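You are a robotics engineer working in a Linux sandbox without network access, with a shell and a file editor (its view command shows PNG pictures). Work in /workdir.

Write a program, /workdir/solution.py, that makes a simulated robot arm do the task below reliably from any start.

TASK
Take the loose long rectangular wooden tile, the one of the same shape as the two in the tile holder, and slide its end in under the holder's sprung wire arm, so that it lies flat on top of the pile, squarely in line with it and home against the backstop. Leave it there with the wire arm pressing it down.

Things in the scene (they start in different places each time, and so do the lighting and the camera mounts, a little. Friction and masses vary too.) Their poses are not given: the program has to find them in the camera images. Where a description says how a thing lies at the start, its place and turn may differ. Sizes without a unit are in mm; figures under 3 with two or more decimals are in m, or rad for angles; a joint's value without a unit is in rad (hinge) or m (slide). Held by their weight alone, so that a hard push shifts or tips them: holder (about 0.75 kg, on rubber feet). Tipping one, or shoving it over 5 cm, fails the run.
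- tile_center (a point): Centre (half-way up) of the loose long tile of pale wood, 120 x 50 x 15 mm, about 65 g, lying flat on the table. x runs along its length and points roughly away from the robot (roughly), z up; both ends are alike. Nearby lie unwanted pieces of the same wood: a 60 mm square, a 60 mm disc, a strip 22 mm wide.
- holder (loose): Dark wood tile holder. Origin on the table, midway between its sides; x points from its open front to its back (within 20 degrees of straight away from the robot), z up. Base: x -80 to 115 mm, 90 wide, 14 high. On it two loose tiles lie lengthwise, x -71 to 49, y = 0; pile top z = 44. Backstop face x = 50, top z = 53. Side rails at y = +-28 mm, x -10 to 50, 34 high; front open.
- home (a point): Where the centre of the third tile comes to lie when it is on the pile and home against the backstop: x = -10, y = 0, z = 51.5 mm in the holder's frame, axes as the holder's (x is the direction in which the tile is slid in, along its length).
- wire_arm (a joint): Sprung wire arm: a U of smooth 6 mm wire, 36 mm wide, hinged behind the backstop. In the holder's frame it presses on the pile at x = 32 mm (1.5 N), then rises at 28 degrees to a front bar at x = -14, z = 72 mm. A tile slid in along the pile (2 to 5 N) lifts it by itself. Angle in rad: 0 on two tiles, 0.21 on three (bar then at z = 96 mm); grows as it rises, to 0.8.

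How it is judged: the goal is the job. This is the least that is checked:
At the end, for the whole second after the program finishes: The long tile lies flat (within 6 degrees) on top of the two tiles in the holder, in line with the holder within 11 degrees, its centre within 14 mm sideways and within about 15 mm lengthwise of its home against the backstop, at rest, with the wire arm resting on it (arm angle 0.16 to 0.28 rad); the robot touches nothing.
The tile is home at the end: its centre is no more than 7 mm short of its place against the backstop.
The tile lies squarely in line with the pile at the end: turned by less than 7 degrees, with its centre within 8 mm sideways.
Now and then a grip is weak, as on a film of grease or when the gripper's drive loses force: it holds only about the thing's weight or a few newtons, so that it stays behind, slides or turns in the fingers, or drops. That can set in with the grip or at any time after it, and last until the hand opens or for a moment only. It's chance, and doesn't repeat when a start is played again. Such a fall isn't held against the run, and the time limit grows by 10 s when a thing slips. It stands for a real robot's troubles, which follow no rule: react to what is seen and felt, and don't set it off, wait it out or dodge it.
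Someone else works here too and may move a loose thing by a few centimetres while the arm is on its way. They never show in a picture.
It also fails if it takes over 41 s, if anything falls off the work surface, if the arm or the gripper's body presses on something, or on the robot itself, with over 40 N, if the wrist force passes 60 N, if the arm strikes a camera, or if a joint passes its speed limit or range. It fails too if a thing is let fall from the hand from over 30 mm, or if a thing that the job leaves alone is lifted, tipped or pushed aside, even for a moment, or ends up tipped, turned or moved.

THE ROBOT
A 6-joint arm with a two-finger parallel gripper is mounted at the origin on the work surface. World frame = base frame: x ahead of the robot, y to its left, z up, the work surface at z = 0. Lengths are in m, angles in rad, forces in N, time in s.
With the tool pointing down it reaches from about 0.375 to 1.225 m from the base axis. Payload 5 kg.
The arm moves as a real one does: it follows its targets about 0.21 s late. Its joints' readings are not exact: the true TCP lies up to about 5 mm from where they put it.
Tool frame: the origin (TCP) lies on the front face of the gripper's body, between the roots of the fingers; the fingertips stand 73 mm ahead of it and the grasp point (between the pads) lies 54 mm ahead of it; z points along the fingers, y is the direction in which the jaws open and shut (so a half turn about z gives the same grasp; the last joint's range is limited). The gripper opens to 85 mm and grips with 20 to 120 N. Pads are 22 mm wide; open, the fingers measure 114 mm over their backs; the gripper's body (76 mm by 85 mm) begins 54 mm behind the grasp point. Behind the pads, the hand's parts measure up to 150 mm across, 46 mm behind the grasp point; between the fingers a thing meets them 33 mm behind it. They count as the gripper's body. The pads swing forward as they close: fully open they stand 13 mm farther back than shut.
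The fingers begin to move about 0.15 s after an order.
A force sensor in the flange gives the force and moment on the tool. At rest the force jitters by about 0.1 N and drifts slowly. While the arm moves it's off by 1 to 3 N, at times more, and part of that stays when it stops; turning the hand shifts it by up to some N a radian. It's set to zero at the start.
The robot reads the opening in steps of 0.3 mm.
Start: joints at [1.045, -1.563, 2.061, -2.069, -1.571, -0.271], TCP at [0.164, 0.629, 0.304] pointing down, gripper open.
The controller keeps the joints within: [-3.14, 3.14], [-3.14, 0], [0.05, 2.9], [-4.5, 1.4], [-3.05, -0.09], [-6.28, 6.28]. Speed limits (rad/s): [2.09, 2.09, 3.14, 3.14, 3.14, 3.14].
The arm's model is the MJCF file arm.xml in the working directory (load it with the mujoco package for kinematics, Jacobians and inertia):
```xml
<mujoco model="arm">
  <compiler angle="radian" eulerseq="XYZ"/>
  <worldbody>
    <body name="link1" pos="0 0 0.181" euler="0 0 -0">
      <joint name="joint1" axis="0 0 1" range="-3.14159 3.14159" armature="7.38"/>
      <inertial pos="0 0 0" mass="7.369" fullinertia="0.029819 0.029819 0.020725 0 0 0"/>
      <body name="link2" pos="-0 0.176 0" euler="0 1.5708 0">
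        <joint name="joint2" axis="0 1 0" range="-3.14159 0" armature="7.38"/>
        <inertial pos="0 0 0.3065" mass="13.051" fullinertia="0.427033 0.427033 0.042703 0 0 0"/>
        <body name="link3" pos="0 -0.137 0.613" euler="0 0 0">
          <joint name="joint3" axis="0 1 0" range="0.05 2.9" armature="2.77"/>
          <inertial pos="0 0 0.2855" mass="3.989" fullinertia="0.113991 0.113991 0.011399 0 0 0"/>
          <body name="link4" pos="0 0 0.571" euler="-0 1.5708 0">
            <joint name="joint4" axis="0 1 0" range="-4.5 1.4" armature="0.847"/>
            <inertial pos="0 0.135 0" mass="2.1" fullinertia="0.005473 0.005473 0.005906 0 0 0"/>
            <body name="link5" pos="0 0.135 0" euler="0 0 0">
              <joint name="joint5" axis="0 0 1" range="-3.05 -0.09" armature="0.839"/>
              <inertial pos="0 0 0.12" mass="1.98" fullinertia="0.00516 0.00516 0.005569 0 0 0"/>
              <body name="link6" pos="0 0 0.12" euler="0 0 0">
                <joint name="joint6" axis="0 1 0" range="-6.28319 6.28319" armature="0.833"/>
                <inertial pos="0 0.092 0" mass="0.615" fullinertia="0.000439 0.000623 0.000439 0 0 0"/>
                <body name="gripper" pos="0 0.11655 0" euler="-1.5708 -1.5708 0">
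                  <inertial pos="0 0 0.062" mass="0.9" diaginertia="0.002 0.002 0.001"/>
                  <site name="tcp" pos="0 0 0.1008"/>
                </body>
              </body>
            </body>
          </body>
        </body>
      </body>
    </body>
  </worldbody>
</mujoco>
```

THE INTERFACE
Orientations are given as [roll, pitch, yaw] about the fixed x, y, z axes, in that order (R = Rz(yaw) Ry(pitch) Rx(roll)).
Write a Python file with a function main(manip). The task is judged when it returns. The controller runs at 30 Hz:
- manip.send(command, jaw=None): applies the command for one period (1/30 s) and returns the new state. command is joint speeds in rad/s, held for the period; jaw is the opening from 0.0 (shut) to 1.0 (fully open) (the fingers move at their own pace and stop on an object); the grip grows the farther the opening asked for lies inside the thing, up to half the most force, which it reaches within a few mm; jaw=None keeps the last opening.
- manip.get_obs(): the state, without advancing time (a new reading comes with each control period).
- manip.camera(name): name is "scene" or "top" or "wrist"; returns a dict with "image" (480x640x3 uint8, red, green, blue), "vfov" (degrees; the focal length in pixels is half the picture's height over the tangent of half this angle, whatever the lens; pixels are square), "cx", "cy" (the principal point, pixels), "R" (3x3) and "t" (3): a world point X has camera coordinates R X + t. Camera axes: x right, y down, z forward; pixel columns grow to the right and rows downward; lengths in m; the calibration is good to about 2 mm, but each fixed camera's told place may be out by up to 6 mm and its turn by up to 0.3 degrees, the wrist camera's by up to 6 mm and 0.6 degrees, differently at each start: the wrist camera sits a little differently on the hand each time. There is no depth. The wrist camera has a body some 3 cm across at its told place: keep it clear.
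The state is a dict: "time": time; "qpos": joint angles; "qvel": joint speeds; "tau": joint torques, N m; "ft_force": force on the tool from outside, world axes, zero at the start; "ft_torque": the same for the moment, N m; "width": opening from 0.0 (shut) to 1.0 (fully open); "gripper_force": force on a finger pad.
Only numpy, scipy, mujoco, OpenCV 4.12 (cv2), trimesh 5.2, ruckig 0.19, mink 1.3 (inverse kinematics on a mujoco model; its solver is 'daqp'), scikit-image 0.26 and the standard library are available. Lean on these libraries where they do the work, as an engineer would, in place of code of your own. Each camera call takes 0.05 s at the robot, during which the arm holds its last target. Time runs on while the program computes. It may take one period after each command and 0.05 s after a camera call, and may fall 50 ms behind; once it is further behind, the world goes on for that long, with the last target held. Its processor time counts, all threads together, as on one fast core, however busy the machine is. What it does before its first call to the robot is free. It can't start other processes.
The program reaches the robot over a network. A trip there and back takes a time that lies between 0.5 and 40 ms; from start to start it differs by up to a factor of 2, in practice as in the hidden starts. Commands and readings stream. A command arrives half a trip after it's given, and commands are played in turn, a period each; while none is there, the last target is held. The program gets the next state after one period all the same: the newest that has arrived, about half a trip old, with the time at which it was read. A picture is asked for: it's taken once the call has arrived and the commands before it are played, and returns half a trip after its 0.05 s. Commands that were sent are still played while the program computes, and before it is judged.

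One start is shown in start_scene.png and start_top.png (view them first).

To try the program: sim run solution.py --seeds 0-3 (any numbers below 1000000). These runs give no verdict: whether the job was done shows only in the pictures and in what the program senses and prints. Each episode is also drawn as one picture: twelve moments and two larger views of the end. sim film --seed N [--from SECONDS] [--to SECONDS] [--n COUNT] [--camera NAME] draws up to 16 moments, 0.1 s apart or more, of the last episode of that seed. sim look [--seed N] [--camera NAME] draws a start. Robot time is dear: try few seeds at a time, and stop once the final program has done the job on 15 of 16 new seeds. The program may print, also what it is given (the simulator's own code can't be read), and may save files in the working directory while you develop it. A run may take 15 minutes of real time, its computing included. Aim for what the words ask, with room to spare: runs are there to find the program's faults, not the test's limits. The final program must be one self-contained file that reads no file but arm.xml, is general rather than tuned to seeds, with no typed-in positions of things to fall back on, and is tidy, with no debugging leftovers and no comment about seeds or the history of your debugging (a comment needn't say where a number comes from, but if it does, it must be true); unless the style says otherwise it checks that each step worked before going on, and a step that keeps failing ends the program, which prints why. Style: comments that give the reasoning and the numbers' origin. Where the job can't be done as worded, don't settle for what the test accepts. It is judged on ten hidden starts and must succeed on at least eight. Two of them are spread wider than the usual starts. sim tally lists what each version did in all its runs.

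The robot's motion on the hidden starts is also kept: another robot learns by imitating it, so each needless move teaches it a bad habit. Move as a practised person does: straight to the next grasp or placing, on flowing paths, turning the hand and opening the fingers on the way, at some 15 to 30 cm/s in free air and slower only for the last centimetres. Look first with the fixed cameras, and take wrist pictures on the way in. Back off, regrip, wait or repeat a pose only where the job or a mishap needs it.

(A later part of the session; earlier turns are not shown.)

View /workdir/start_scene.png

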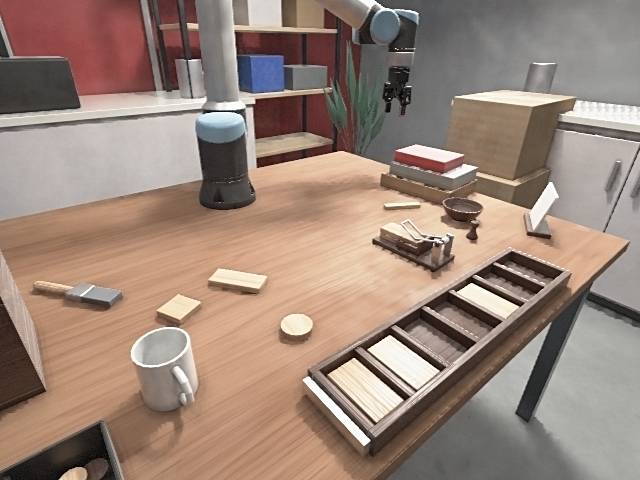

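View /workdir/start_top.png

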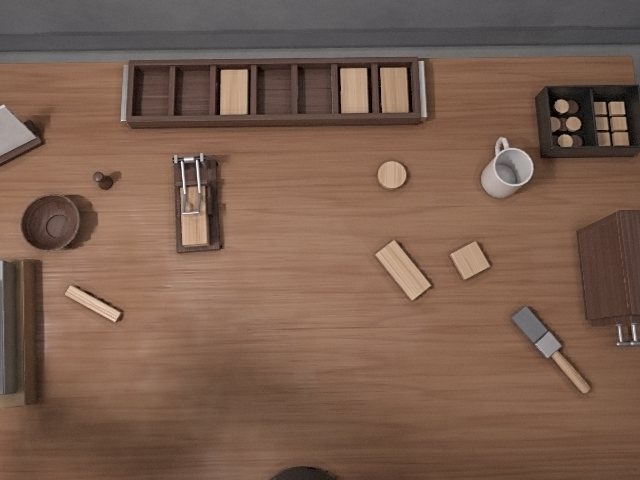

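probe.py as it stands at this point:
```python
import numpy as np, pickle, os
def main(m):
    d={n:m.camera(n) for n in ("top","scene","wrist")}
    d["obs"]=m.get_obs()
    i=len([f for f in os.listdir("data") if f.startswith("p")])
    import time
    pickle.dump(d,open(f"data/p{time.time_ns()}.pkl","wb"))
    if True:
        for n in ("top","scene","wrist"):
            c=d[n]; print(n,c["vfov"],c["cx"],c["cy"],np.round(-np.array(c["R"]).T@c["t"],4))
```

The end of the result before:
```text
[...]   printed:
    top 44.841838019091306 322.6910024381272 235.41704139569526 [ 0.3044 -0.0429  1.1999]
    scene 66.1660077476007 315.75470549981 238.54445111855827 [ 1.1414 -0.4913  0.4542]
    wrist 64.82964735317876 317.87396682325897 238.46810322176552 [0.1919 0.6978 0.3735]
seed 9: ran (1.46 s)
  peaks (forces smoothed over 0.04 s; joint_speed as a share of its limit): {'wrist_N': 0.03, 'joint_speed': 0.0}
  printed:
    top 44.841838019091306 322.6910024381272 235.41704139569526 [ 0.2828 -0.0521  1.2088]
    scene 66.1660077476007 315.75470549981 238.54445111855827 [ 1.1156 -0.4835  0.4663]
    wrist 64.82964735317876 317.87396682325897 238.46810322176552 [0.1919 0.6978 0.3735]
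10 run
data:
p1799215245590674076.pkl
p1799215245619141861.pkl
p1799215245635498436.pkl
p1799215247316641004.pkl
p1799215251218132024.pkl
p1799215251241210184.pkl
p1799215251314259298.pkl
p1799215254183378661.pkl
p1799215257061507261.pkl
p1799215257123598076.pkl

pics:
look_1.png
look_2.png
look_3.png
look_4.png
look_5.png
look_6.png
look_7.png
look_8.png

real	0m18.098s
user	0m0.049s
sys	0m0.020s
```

```bash
cd /workdir; cat > a.py <<'E'
import pickle,glob,numpy as np,mujoco,cv2
np.set_printoptions(precision=4,suppress=True)
M=mujoco.MjModel.from_xml_path("arm.xml");D=mujoco.MjData(M)
P=[pickle.load(open(f,"rb")) for f in sorted(glob.glob("data/p*.pkl"))]
print(P[0]["obs"], P[0]["top"].keys())
for d in P[:3]:
    D.qpos[:]=d["obs"]["qpos"];mujoco.mj_kinematics(M,D)
    p=D.site_xpos[0];R=D.site_xmat[0].reshape(3,3)
    c=d["wrist"];C=-c["R"].T@c["t"]
    print(p,R,R.T@(C-p),R.T@c["R"].T,sep="\n")
cv2.imwrite("m.png",np.vstack([np.hstack([P[i*2+j]["wrist"]["image"][300:,:,::-1] for j in range(2)]) for i in range(5)]))
def ortho(c,z,x0,x1,y0,y1,s):
    f=240/np.tan(np.radians(c["vfov"]/2));K=np.array([[f,0,c["cx"]],[0,f,c["cy"]],[0,0,1]])
    H=K@np.c_[c["R"][:,0],c["R"][:,1],c["R"][:,2]*z+c["t"]]@np.array([[0,-s,x1],[-s,0,y1],[0,0,1]])
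    return cv2.warpPerspective(c["image"],H,(int((y1-y0)/s),int((x1-x0)/s)),flags=cv2.WARP_INVERSE_MAP|cv2.INTER_CUBIC)
cv2.imwrite("m2.png",np.vstack([np.hstack([ortho(P[i*2+j]["top"],.015,.35,.95,-.55,.55,.0015)[:,:,::-1] for j in range(2)]) for i in range(5)]))
E
python a.py
```

View /workdir/m.png

View /workdir/m2.png

```text
{'time': 0.1583, 'qpos': array([ 1.045 , -1.5633,  2.0612, -2.0688, -1.5708, -0.271 ]), 'qvel': array([ 0.0027,  0.0001, -0.0007, -0.0001,  0.0007,  0.0019]), 'tau': array([  0.0095, -41.8928, -41.3599,  -4.1042,   0.0012,  -0.0033]), 'ft_force': array([ 0.0283,  0.1825, -0.0902]), 'ft_torque': array([ 0.0015,  0.0052, -0.0013]), 'gripper_force': 0.0, 'width': 1.0011709601873537} dict_keys(['image', 'vfov', 'cx', 'cy', 'R', 't'])
[0.1638 0.629  0.3039]
[[ 0.252   0.9677  0.0001]
 [ 0.9677 -0.252   0.0001]
 [ 0.0001  0.     -1.    ]]
[ 0.0737  0.0098 -0.0695]
[[ 0.0012 -0.9576 -0.288 ]
 [ 1.      0.0011  0.0006]
 [-0.0003 -0.288   0.9576]]
[0.1638 0.629  0.304 ]
[[ 0.252   0.9677  0.0001]
 [ 0.9677 -0.252   0.0001]
 [ 0.0001  0.0001 -1.    ]]
[ 0.0737  0.0098 -0.0695]
[[ 0.0012 -0.9576 -0.2881]
 [ 1.      0.0011  0.0006]
 [-0.0003 -0.2881  0.9576]]
[0.1638 0.629  0.3039]
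[[ 0.2521  0.9677  0.    ]
 [ 0.9677 -0.2521  0.0001]
 [ 0.0001 -0.     -1.    ]]
[ 0.0737  0.0098 -0.0695]
[[ 0.0013 -0.9576 -0.288 ]
 [ 1.      0.0011  0.0007]
 [-0.0003 -0.288   0.9576]]
```

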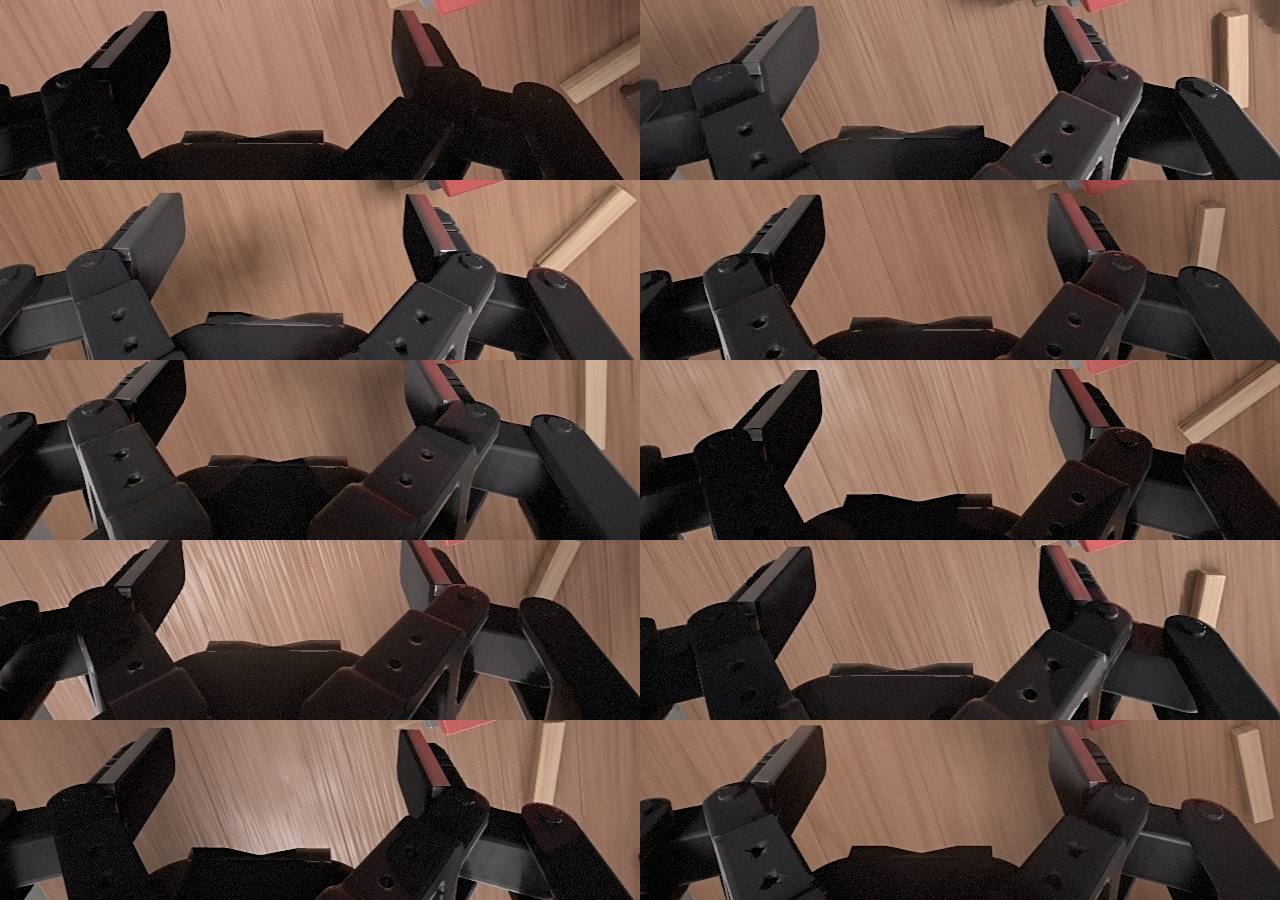

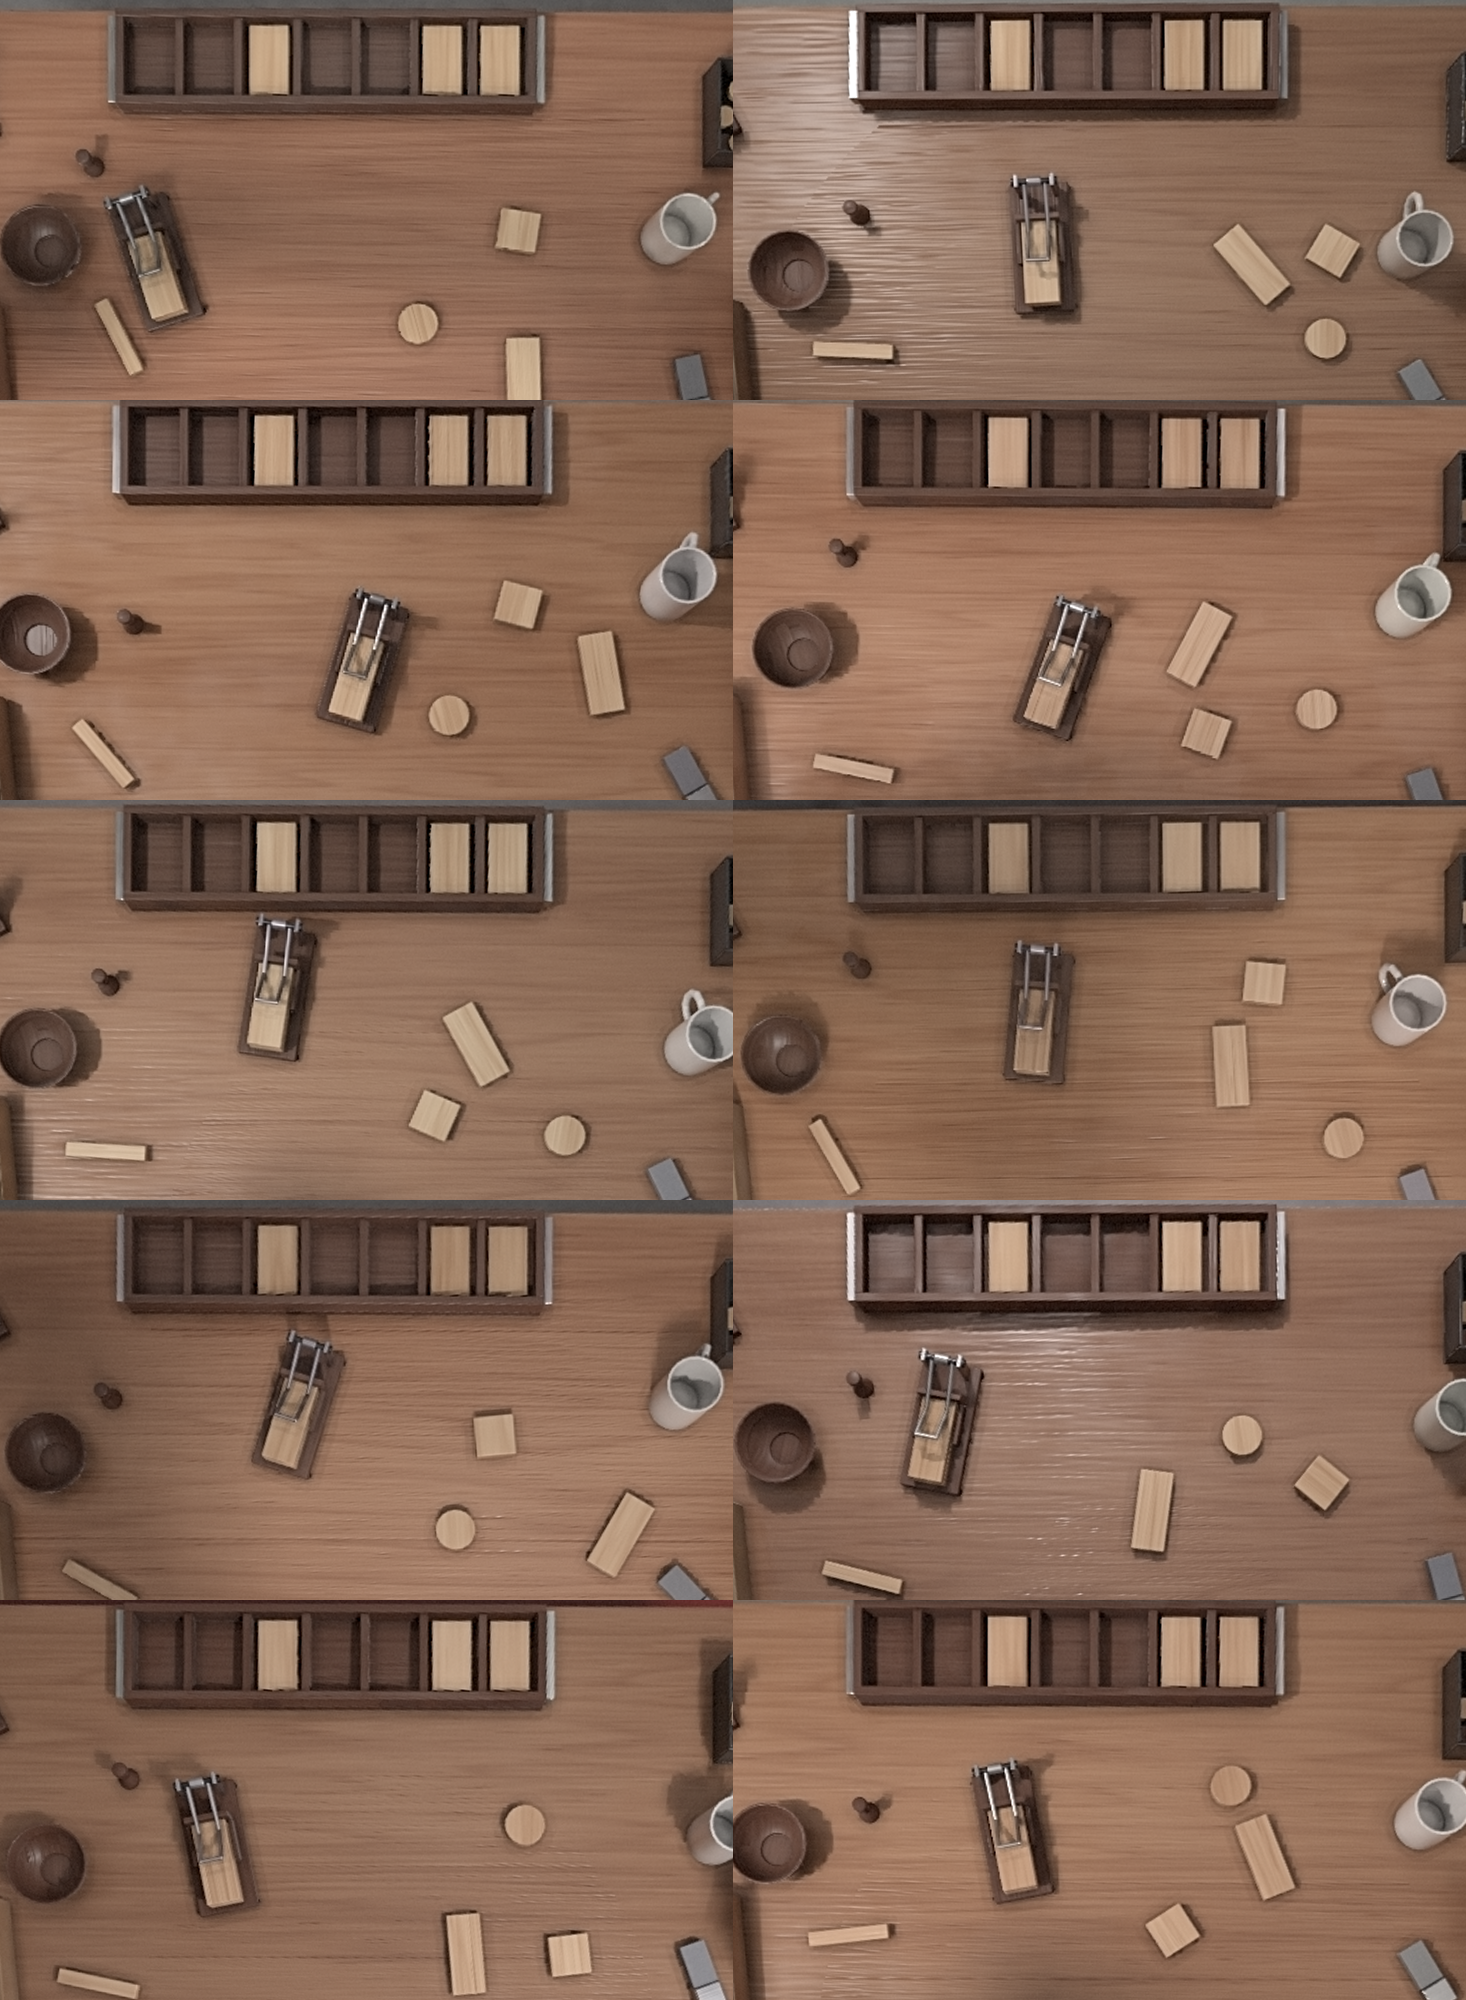

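```bash
cd /workdir; cat > vis.py <<'E'
import numpy as np, cv2
from scipy.spatial.transform import Rotation
def pose(p,yaw=0.,pitch=0.,roll=0.):
    T=np.eye(4);T[:3,:3]=Rotation.from_euler("xyz",[roll,pitch,yaw]).as_matrix();T[:3,3]=p;return T
class View:
    def __init__(s,c):
        f=240/np.tan(np.radians(c["vfov"]/2));s.K=np.array([[f,0,c["cx"]],[0,f,c["cy"]],[0,0,1]])
        s.E=np.eye(4);s.E[:3,:3]=c["R"];s.E[:3,3]=c["t"]
        s.im=c["image"];s.g=cv2.log(c["image"][:,:,1].astype(np.float32)+12)
    def px(s,T,P):
        M=s.K@(s.E@T)[:3];u=P@M[:,:3].T+M[:,3];return u[...,:2]/u[...,2:]
# edge: (x0,y0,x1,y1,z, direction to the bright side)
def rect(x0,x1,h,z,sg,ends=(1,1)):
    xm=(x0+x1)/2;E=[]
    for a,b in((x0,xm),(xm,x1)):
        E+=[(a,h,b,h,z,0,-sg),(a,-h,b,-h,z,0,sg)]
    if ends[0]:E.append((x0,-h,x0,h,z,sg,0))
    if ends[1]:E.append((x1,-h,x1,h,z,-sg,0))
    return E
TILE=rect(-.06,.06,.025,.015,1)
HOLD=rect(-.08,.115,.045,.014,-1,(1,0))+rect(-.071,.0,.025,.044,1,(1,0))
def search(v,edges,c,half,yaws,res,band,cap):
    out=[]
    m=int(.13/res)+band+2;n=int(half/res);N=2*(n+m)+1
    for yaw in yaws:
        T=pose([c[0],c[1],0],yaw);M=v.K@(v.E@T)[:3];G={};sc=[]
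        for x0,y0,x1,y1,z,dx,dy in edges:
            if z not in G:
                H=np.c_[M[:,0]*res,M[:,1]*res,M@[-(n+m)*res,-(n+m)*res,z,1]]
                G[z]=cv2.warpPerspective(v.g,H,(N,N),flags=cv2.WARP_INVERSE_MAP|cv2.INTER_LINEAR,borderMode=cv2.BORDER_REPLICATE)
            size=(max(band,round(abs(x1-x0)/res))|1,max(band,round(abs(y1-y0)/res))|1)
            if (z,size) not in G:G[z,size]=cv2.blur(G[z],size)
            B=G[z,size];b=[]
            for sg in(1,-1):
                i=m+round((y0+y1)/2/res+sg*dy*(band+1)/2);j=m+round((x0+x1)/2/res+sg*dx*(band+1)/2)
                b.append(B[i:i+2*n+1,j:j+2*n+1])
            sc.append(b[0]-b[1])
        sc=np.array(sc)
        S=cap(sc)
        for k in range(3):
            _,mx,_,(j,i)=cv2.minMaxLoc(S);cv2.circle(S,(j,i),int(.04/res),-9,-1)
            p=T@[(j-n)*res,(i-n)*res,0,1];out.append((mx,p[0],p[1],yaw))
    out.sort(reverse=True);keep=[]
    for o in out:
        if all(np.hypot(o[1]-k[1],o[2]-k[2])>.04 for k in keep):keep.append(o)
    return keep[:5]
E
cat > b.py <<'E'
from vis import *
import pickle,glob,time
cv2.setNumThreads(1);np.set_printoptions(precision=3,suppress=True,linewidth=200)
P=[pickle.load(open(f,"rb")) for f in sorted(glob.glob("data/p*.pkl"))]
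for d in P:
    v=View(d["top"]);t=time.time()
    h=search(v,HOLD,(.55,0),.45,np.radians(np.arange(-32,33,8)),.004,1,lambda s:np.minimum(s,.35).mean(0))
    t1=time.time()
    a=search(v,TILE,(.55,0),.45,np.radians(np.arange(-90,90,7.5)),.004,1,lambda s:s.min(0))
    print(t1-t,time.time()-t1);print(np.array(h)[:3].ravel());print(np.array(a).ravel())
E
python b.py
```

```text
0.16403675079345703 0.14332938194274902
[ 0.279  0.537  0.308  0.279  0.237  0.59   0.324  0.279  0.199  0.398 -0.228  0.   ]
[ 0.424  0.382 -0.236  0.     0.273  0.537  0.313  0.131  0.104  0.845 -0.187 -0.393  0.102  0.858 -0.105 -0.785  0.095  0.853  0.144  0.785]
0.1470785140991211 0.12758874893188477
[ 0.285  0.558  0.084  0.     0.23   0.862  0.065 -0.14   0.21   0.61   0.088  0.   ]
[ 0.4    0.556 -0.226  0.785  0.299  0.557  0.084 -0.131  0.157  0.86   0.141 -0.654  0.143  0.863 -0.218 -0.524  0.131  0.862 -0.124 -0.524]
0.1463639736175537 0.1279129981994629
[ 0.276  0.537  0.012 -0.279  0.247  0.87  -0.12   0.     0.236  0.549 -0.339  0.14 ]
[ 0.565  0.534  0.017 -0.262  0.251  0.54  -0.352  0.131  0.127  0.865  0.134 -0.393  0.12   0.864 -0.121 -0.524  0.116  0.865 -0.21   0.524]
0.13757658004760742 0.12807345390319824
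[ 0.298  0.527  0.065 -0.279  0.248  0.575  0.046 -0.419  0.212  0.63   0.021 -0.419]
[ 0.409  0.584 -0.149 -0.524  0.338  0.523  0.072 -0.393  0.117  0.864 -0.116 -0.785  0.113  0.867  0.136  0.785  0.086  0.863 -0.21  -0.654]
0.14382362365722656 0.13811898231506348
[ 0.293  0.642  0.137 -0.14   0.244  0.718  0.122 -0.279  0.231  0.591 -0.149  0.559]
[ 0.334  0.642  0.145 -0.131  0.323  0.585 -0.165  0.524  0.19   0.821  0.131  0.262  0.101  0.857 -0.119 -0.654  0.099  0.851 -0.203 -0.393]
0.14794683456420898 0.16000962257385254
[ 0.276  0.604  0.093 -0.14   0.19   0.66   0.09  -0.14   0.19   0.56  -0.188  0.14 ]
[ 0.337  0.554 -0.196  0.     0.103  0.599  0.097 -0.393  0.084  0.858  0.224  0.     0.079  0.852  0.138  0.393  0.078  0.711  0.089 -0.262]
0.16156935691833496 0.1520547866821289
[ 0.299  0.619  0.109 -0.279  0.206  0.669  0.095 -0.279  0.184  0.876 -0.214 -0.279]
[ 0.397  0.45  -0.381 -0.524  0.176  0.618  0.114 -0.262  0.101  0.853  0.131  0.654  0.083  0.854  0.22   0.     0.08   0.85  -0.124  0.   ]
0.15888643264770508 0.12839841842651367
[ 0.23   0.59   0.248  0.     0.221  0.859 -0.213 -0.14   0.218  0.653  0.228 -0.279]
[ 0.448  0.483 -0.08  -0.131  0.294  0.584  0.25  -0.393  0.156  0.857 -0.119 -0.654  0.135  0.856  0.135  0.524  0.128  0.858 -0.21  -0.524]
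0.1465461254119873 0.12426400184631348
[ 0.309  0.561  0.224  0.279  0.235  0.612  0.234  0.279  0.205  0.862 -0.22   0.   ]
[ 0.366  0.42  -0.15   0.131  0.253  0.556  0.225  0.262  0.122  0.864  0.13   0.654  0.117  0.903  0.148  0.524  0.112  0.901 -0.112  0.524]
0.12921905517578125 0.11008405685424805
[ 0.31   0.58   0.129  0.14   0.239  0.572 -0.236  0.419  0.234  0.624  0.136  0.14 ]
[ 0.274  0.577  0.133  0.131  0.224  0.565 -0.245  0.393  0.139  0.87  -0.208  0.     0.099  0.87   0.14   0.     0.093  0.649 -0.495 -0.654]
```

```bash
cd /workdir; cat > probe.py <<'E'
import sys;sys.path.insert(0,"/workdir")
from vis import *
import mujoco,pickle,time
cv2.setNumThreads(1)
M=mujoco.MjModel.from_xml_path("arm.xml");D=mujoco.MjData(M)
DOWN=np.diag([1.,-1,-1,1])
def fk(q):
    D.qpos[:]=q;mujoco.mj_kinematics(M,D);mujoco.mj_comPos(M,D)
    T=np.eye(4);T[:3,:3]=D.site_xmat[0].reshape(3,3);T[:3,3]=D.site_xpos[0];return T@DOWN
def ik(q,x):
    G=pose(x[:3],x[3]);q=q.copy();J=np.zeros((6,6))
    for i in range(3):
        T=fk(q);mujoco.mj_jacSite(M,D,J[:3],J[3:],0)
        q+=np.linalg.solve(J,np.r_[G[:3,3]-T[:3,3],Rotation.from_matrix(G[:3,:3]@T[:3,:3].T).as_rotvec()])
    return q
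def main(m):
    L=[];I=[];S={}
    def pic(n,tag):
        c=m.camera(n);I.append((tag,n,c,m.get_obs(),S.get("q")));return c
    v=View(pic("top","top"))
    h=search(v,HOLD,(.55,0),.45,np.radians(np.arange(-32,33,8)),.004,1,lambda s:np.minimum(s,.35).mean(0))[0]
    h=search(v,HOLD,h[1:3],.012,h[3]+np.radians(np.arange(-10,11,1.5)),.001,3,lambda s:np.minimum(s,.5).mean(0))[0]
    a=[a for a in search(v,TILE,(.55,0),.45,np.radians(np.arange(-90,90,7.5)),.004,1,lambda s:s.min(0)) if np.hypot(a[1]-h[1],a[2]-h[2])>.08][0]
    a=search(v,TILE,a[1:3],.008,a[3]+np.radians(np.arange(-6,7,1.5)),.001,3,lambda s:s.mean(0))[0]
    print(h,a)
    o=m.get_obs();S["q"]=o["qpos"].copy();T=fk(S["q"]);S["x"]=np.r_[T[:3,3],np.arctan2(T[1,0],T[0,0])]
    def step(x,jaw=None):
        q=ik(S["q"],x);o=m.send((q-S["q"])*30,jaw);S["q"]=q;S["x"]=x.copy();L.append((o,q,x.copy(),fk(o["qpos"])[:3,3]));return o
    def go(x,T,pics=(),tag="",jaw=None,bow=np.zeros(4)):
        x0=S["x"];n=int(T*30)
        for i in range(1,n+1):
            u=i/n;s=u**3*(10-15*u+6*u*u);step(x0+(x-x0)*s+4*s*(1-s)*bow,jaw)
            if i in [int(p*n) for p in pics]:pic("wrist",tag)
    def at(o,dx,z):return np.array([o[1]+dx*np.cos(o[3]),o[2]+dx*np.sin(o[3]),z,o[3]])
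    def touch(lim):
        for i in range(8):o=step(S["x"])
        f0=o["ft_force"][2]
        while S["x"][2]>lim:
            o=step(S["x"]-[0,0,.012/30,0])
            if o["ft_force"][2]-f0>2.5:break
        p=fk(o["qpos"])[:3,3];print("touch",p,o["ft_force"],o["width"]);x=S["x"].copy();x[2]=p[2];step(x)
        for i in range(10):o=step(x)
        return p[2]
    pic("wrist","start")
    go(at(a,-.035,.24),3.5,(.4,.55,.7,.85),"transit",bow=np.array([.14,.05,0,0]))
    go(at(a,-.035,.11),1.2,(.3,.6,1),"down",jaw=.8)
    go(at(a,-.035,.077),.6,(1,),"low")
    z=touch(.055);pic("wrist","touch")
    go(at(a,-.035,z+.008),.4)
    for i in range(25):step(S["x"],.45)
    pic("wrist","held")
    go(at(a,-.035,z+.098),.8,(.5,1),"lift")
    go(at(h,-.135,z+.098),1.6,(.5,.7,1),"carry")
    go(at(h,-.135,z+.062),.6,(1,),"entry")
    z2=touch(z+.04);pic("wrist","onpile");pic("scene","onpile");pic("top","onpile")
    go(at(h,-.135,z2+.002),.3)
    go(at(h,-.06,z2+.002),1.6,(.4,.6,1),"slide")
    x0=S["x"]
    for i in range(8):o=step(x0)
    f0=o["ft_force"][0]
    for i in range(70):
        o=step(at(h,-.06+i*.012/30,z2+.002))
        if f0-o["ft_force"][0]>3:break
    p=fk(o["qpos"])[:3,3];print("stop",i,p,o["ft_force"]);x=S["x"].copy();x[:2]=p[:2]
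    for i in range(8):step(x)
    pic("wrist","home")
    for i in range(15):step(x,.8)
    go(x+[0,0,.1,0],1,(.01,.4,.6,1),"up");pic("scene","end")
    pickle.dump((L,I,h,a),open(f"data/r{int(a[1]*1000)}.pkl","wb"))
E
sim run probe.py --seeds 3-4; ls data pics
```

```text
seed 3: stopped at 5.99 s: the force at the wrist passed 60 N (5.99 s, 0.06 s of it while the program computed)
  peaks (forces smoothed over 0.04 s; joint_speed as a share of its limit): {'wrist_N': 63.06, 'joint_speed': 0.45}; upsets: ['tile was moved 25 mm at 2.7 s']
  printed:
    (0.34451720118522644, np.float64(0.5599289826606333), np.float64(0.0860685806474432), np.float64(0.03490658503988659)) (0.5772389769554138, np.float64(0.5541360423182925), np.float64(-0.22757306607635558), np.float64(0.7068583470577035))
seed 4: ran (22.13 s, 0.14 s of it while the program computed)
  peaks (forces smoothed over 0.04 s; joint_speed as a share of its limit): {'wrist_N': 49.75, 'joint_speed': 0.57}
  printed:
    (0.31546205282211304, np.float64(0.6172434050096789), np.float64(0.10765326767973625), np.float64(-0.29670597283903605)) (0.5735868811607361, np.float64(0.44870061658979726), np.float64(-0.38145567884187115), np.float64(-0.5235987755982988))
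    touch [ 0.41838865 -0.36399439  0.06666018] [ 0.15935571  6.40390986 10.76579274] 0.8009367681498829
    touch [0.48818021 0.14712377 0.11911172] [0.66243757 4.35164401 1.92041659] 0.5686651053864169
    stop 69 [0.58347171 0.11794508 0.12076506] [-2.55583786  5.68388702 -1.78425684]
seed 3 drawn, picture: /workdir/pics/film_12_3.png
seed 4 drawn, picture: /workdir/pics/film_12_4.png
2 run
data:
p1799215245590674076.pkl
p1799215245619141861.pkl
p1799215245635498436.pkl
p1799215247316641004.pkl
p1799215251218132024.pkl
p1799215251241210184.pkl
p1799215251314259298.pkl
p1799215254183378661.pkl
p1799215257061507261.pkl
p1799215257123598076.pkl
r448.pkl

pics:
film_12_3.png
film_12_4.png
look_1.png
look_2.png
look_3.png
look_4.png
look_5.png
look_6.png
look_7.png
look_8.png
```

```bash
cd /workdir; cat > c.py <<'E'
import pickle,numpy as np,cv2
L,I,h,a=pickle.load(open("data/r448.pkl","rb"))
ims=[]
for i,(tag,n,c,o,q) in enumerate(I):
    im=c["image"][:,:,::-1].copy();cv2.putText(im,f"{i} {tag} {o['time']:.2f}",(5,20),0,.7,(0,255,0),2);ims.append(im)
print(len(ims))
ims=ims[2:]
while len(ims)%15:ims.append(ims[0]*0)
for k in range(len(ims)//15):
    cv2.imwrite(f"m{k}.png",np.vstack([np.hstack(ims[k*15+i*3:k*15+i*3+3]) for i in range(5)]))
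import matplotlib
E
python c.py
```

View /workdir/m0.png

View /workdir/m1.png

```text
29
Traceback (most recent call last):
  File "/workdir/c.py", line 11, in <module>
    import matplotlib
ModuleNotFoundError: No module named 'matplotlib'
```

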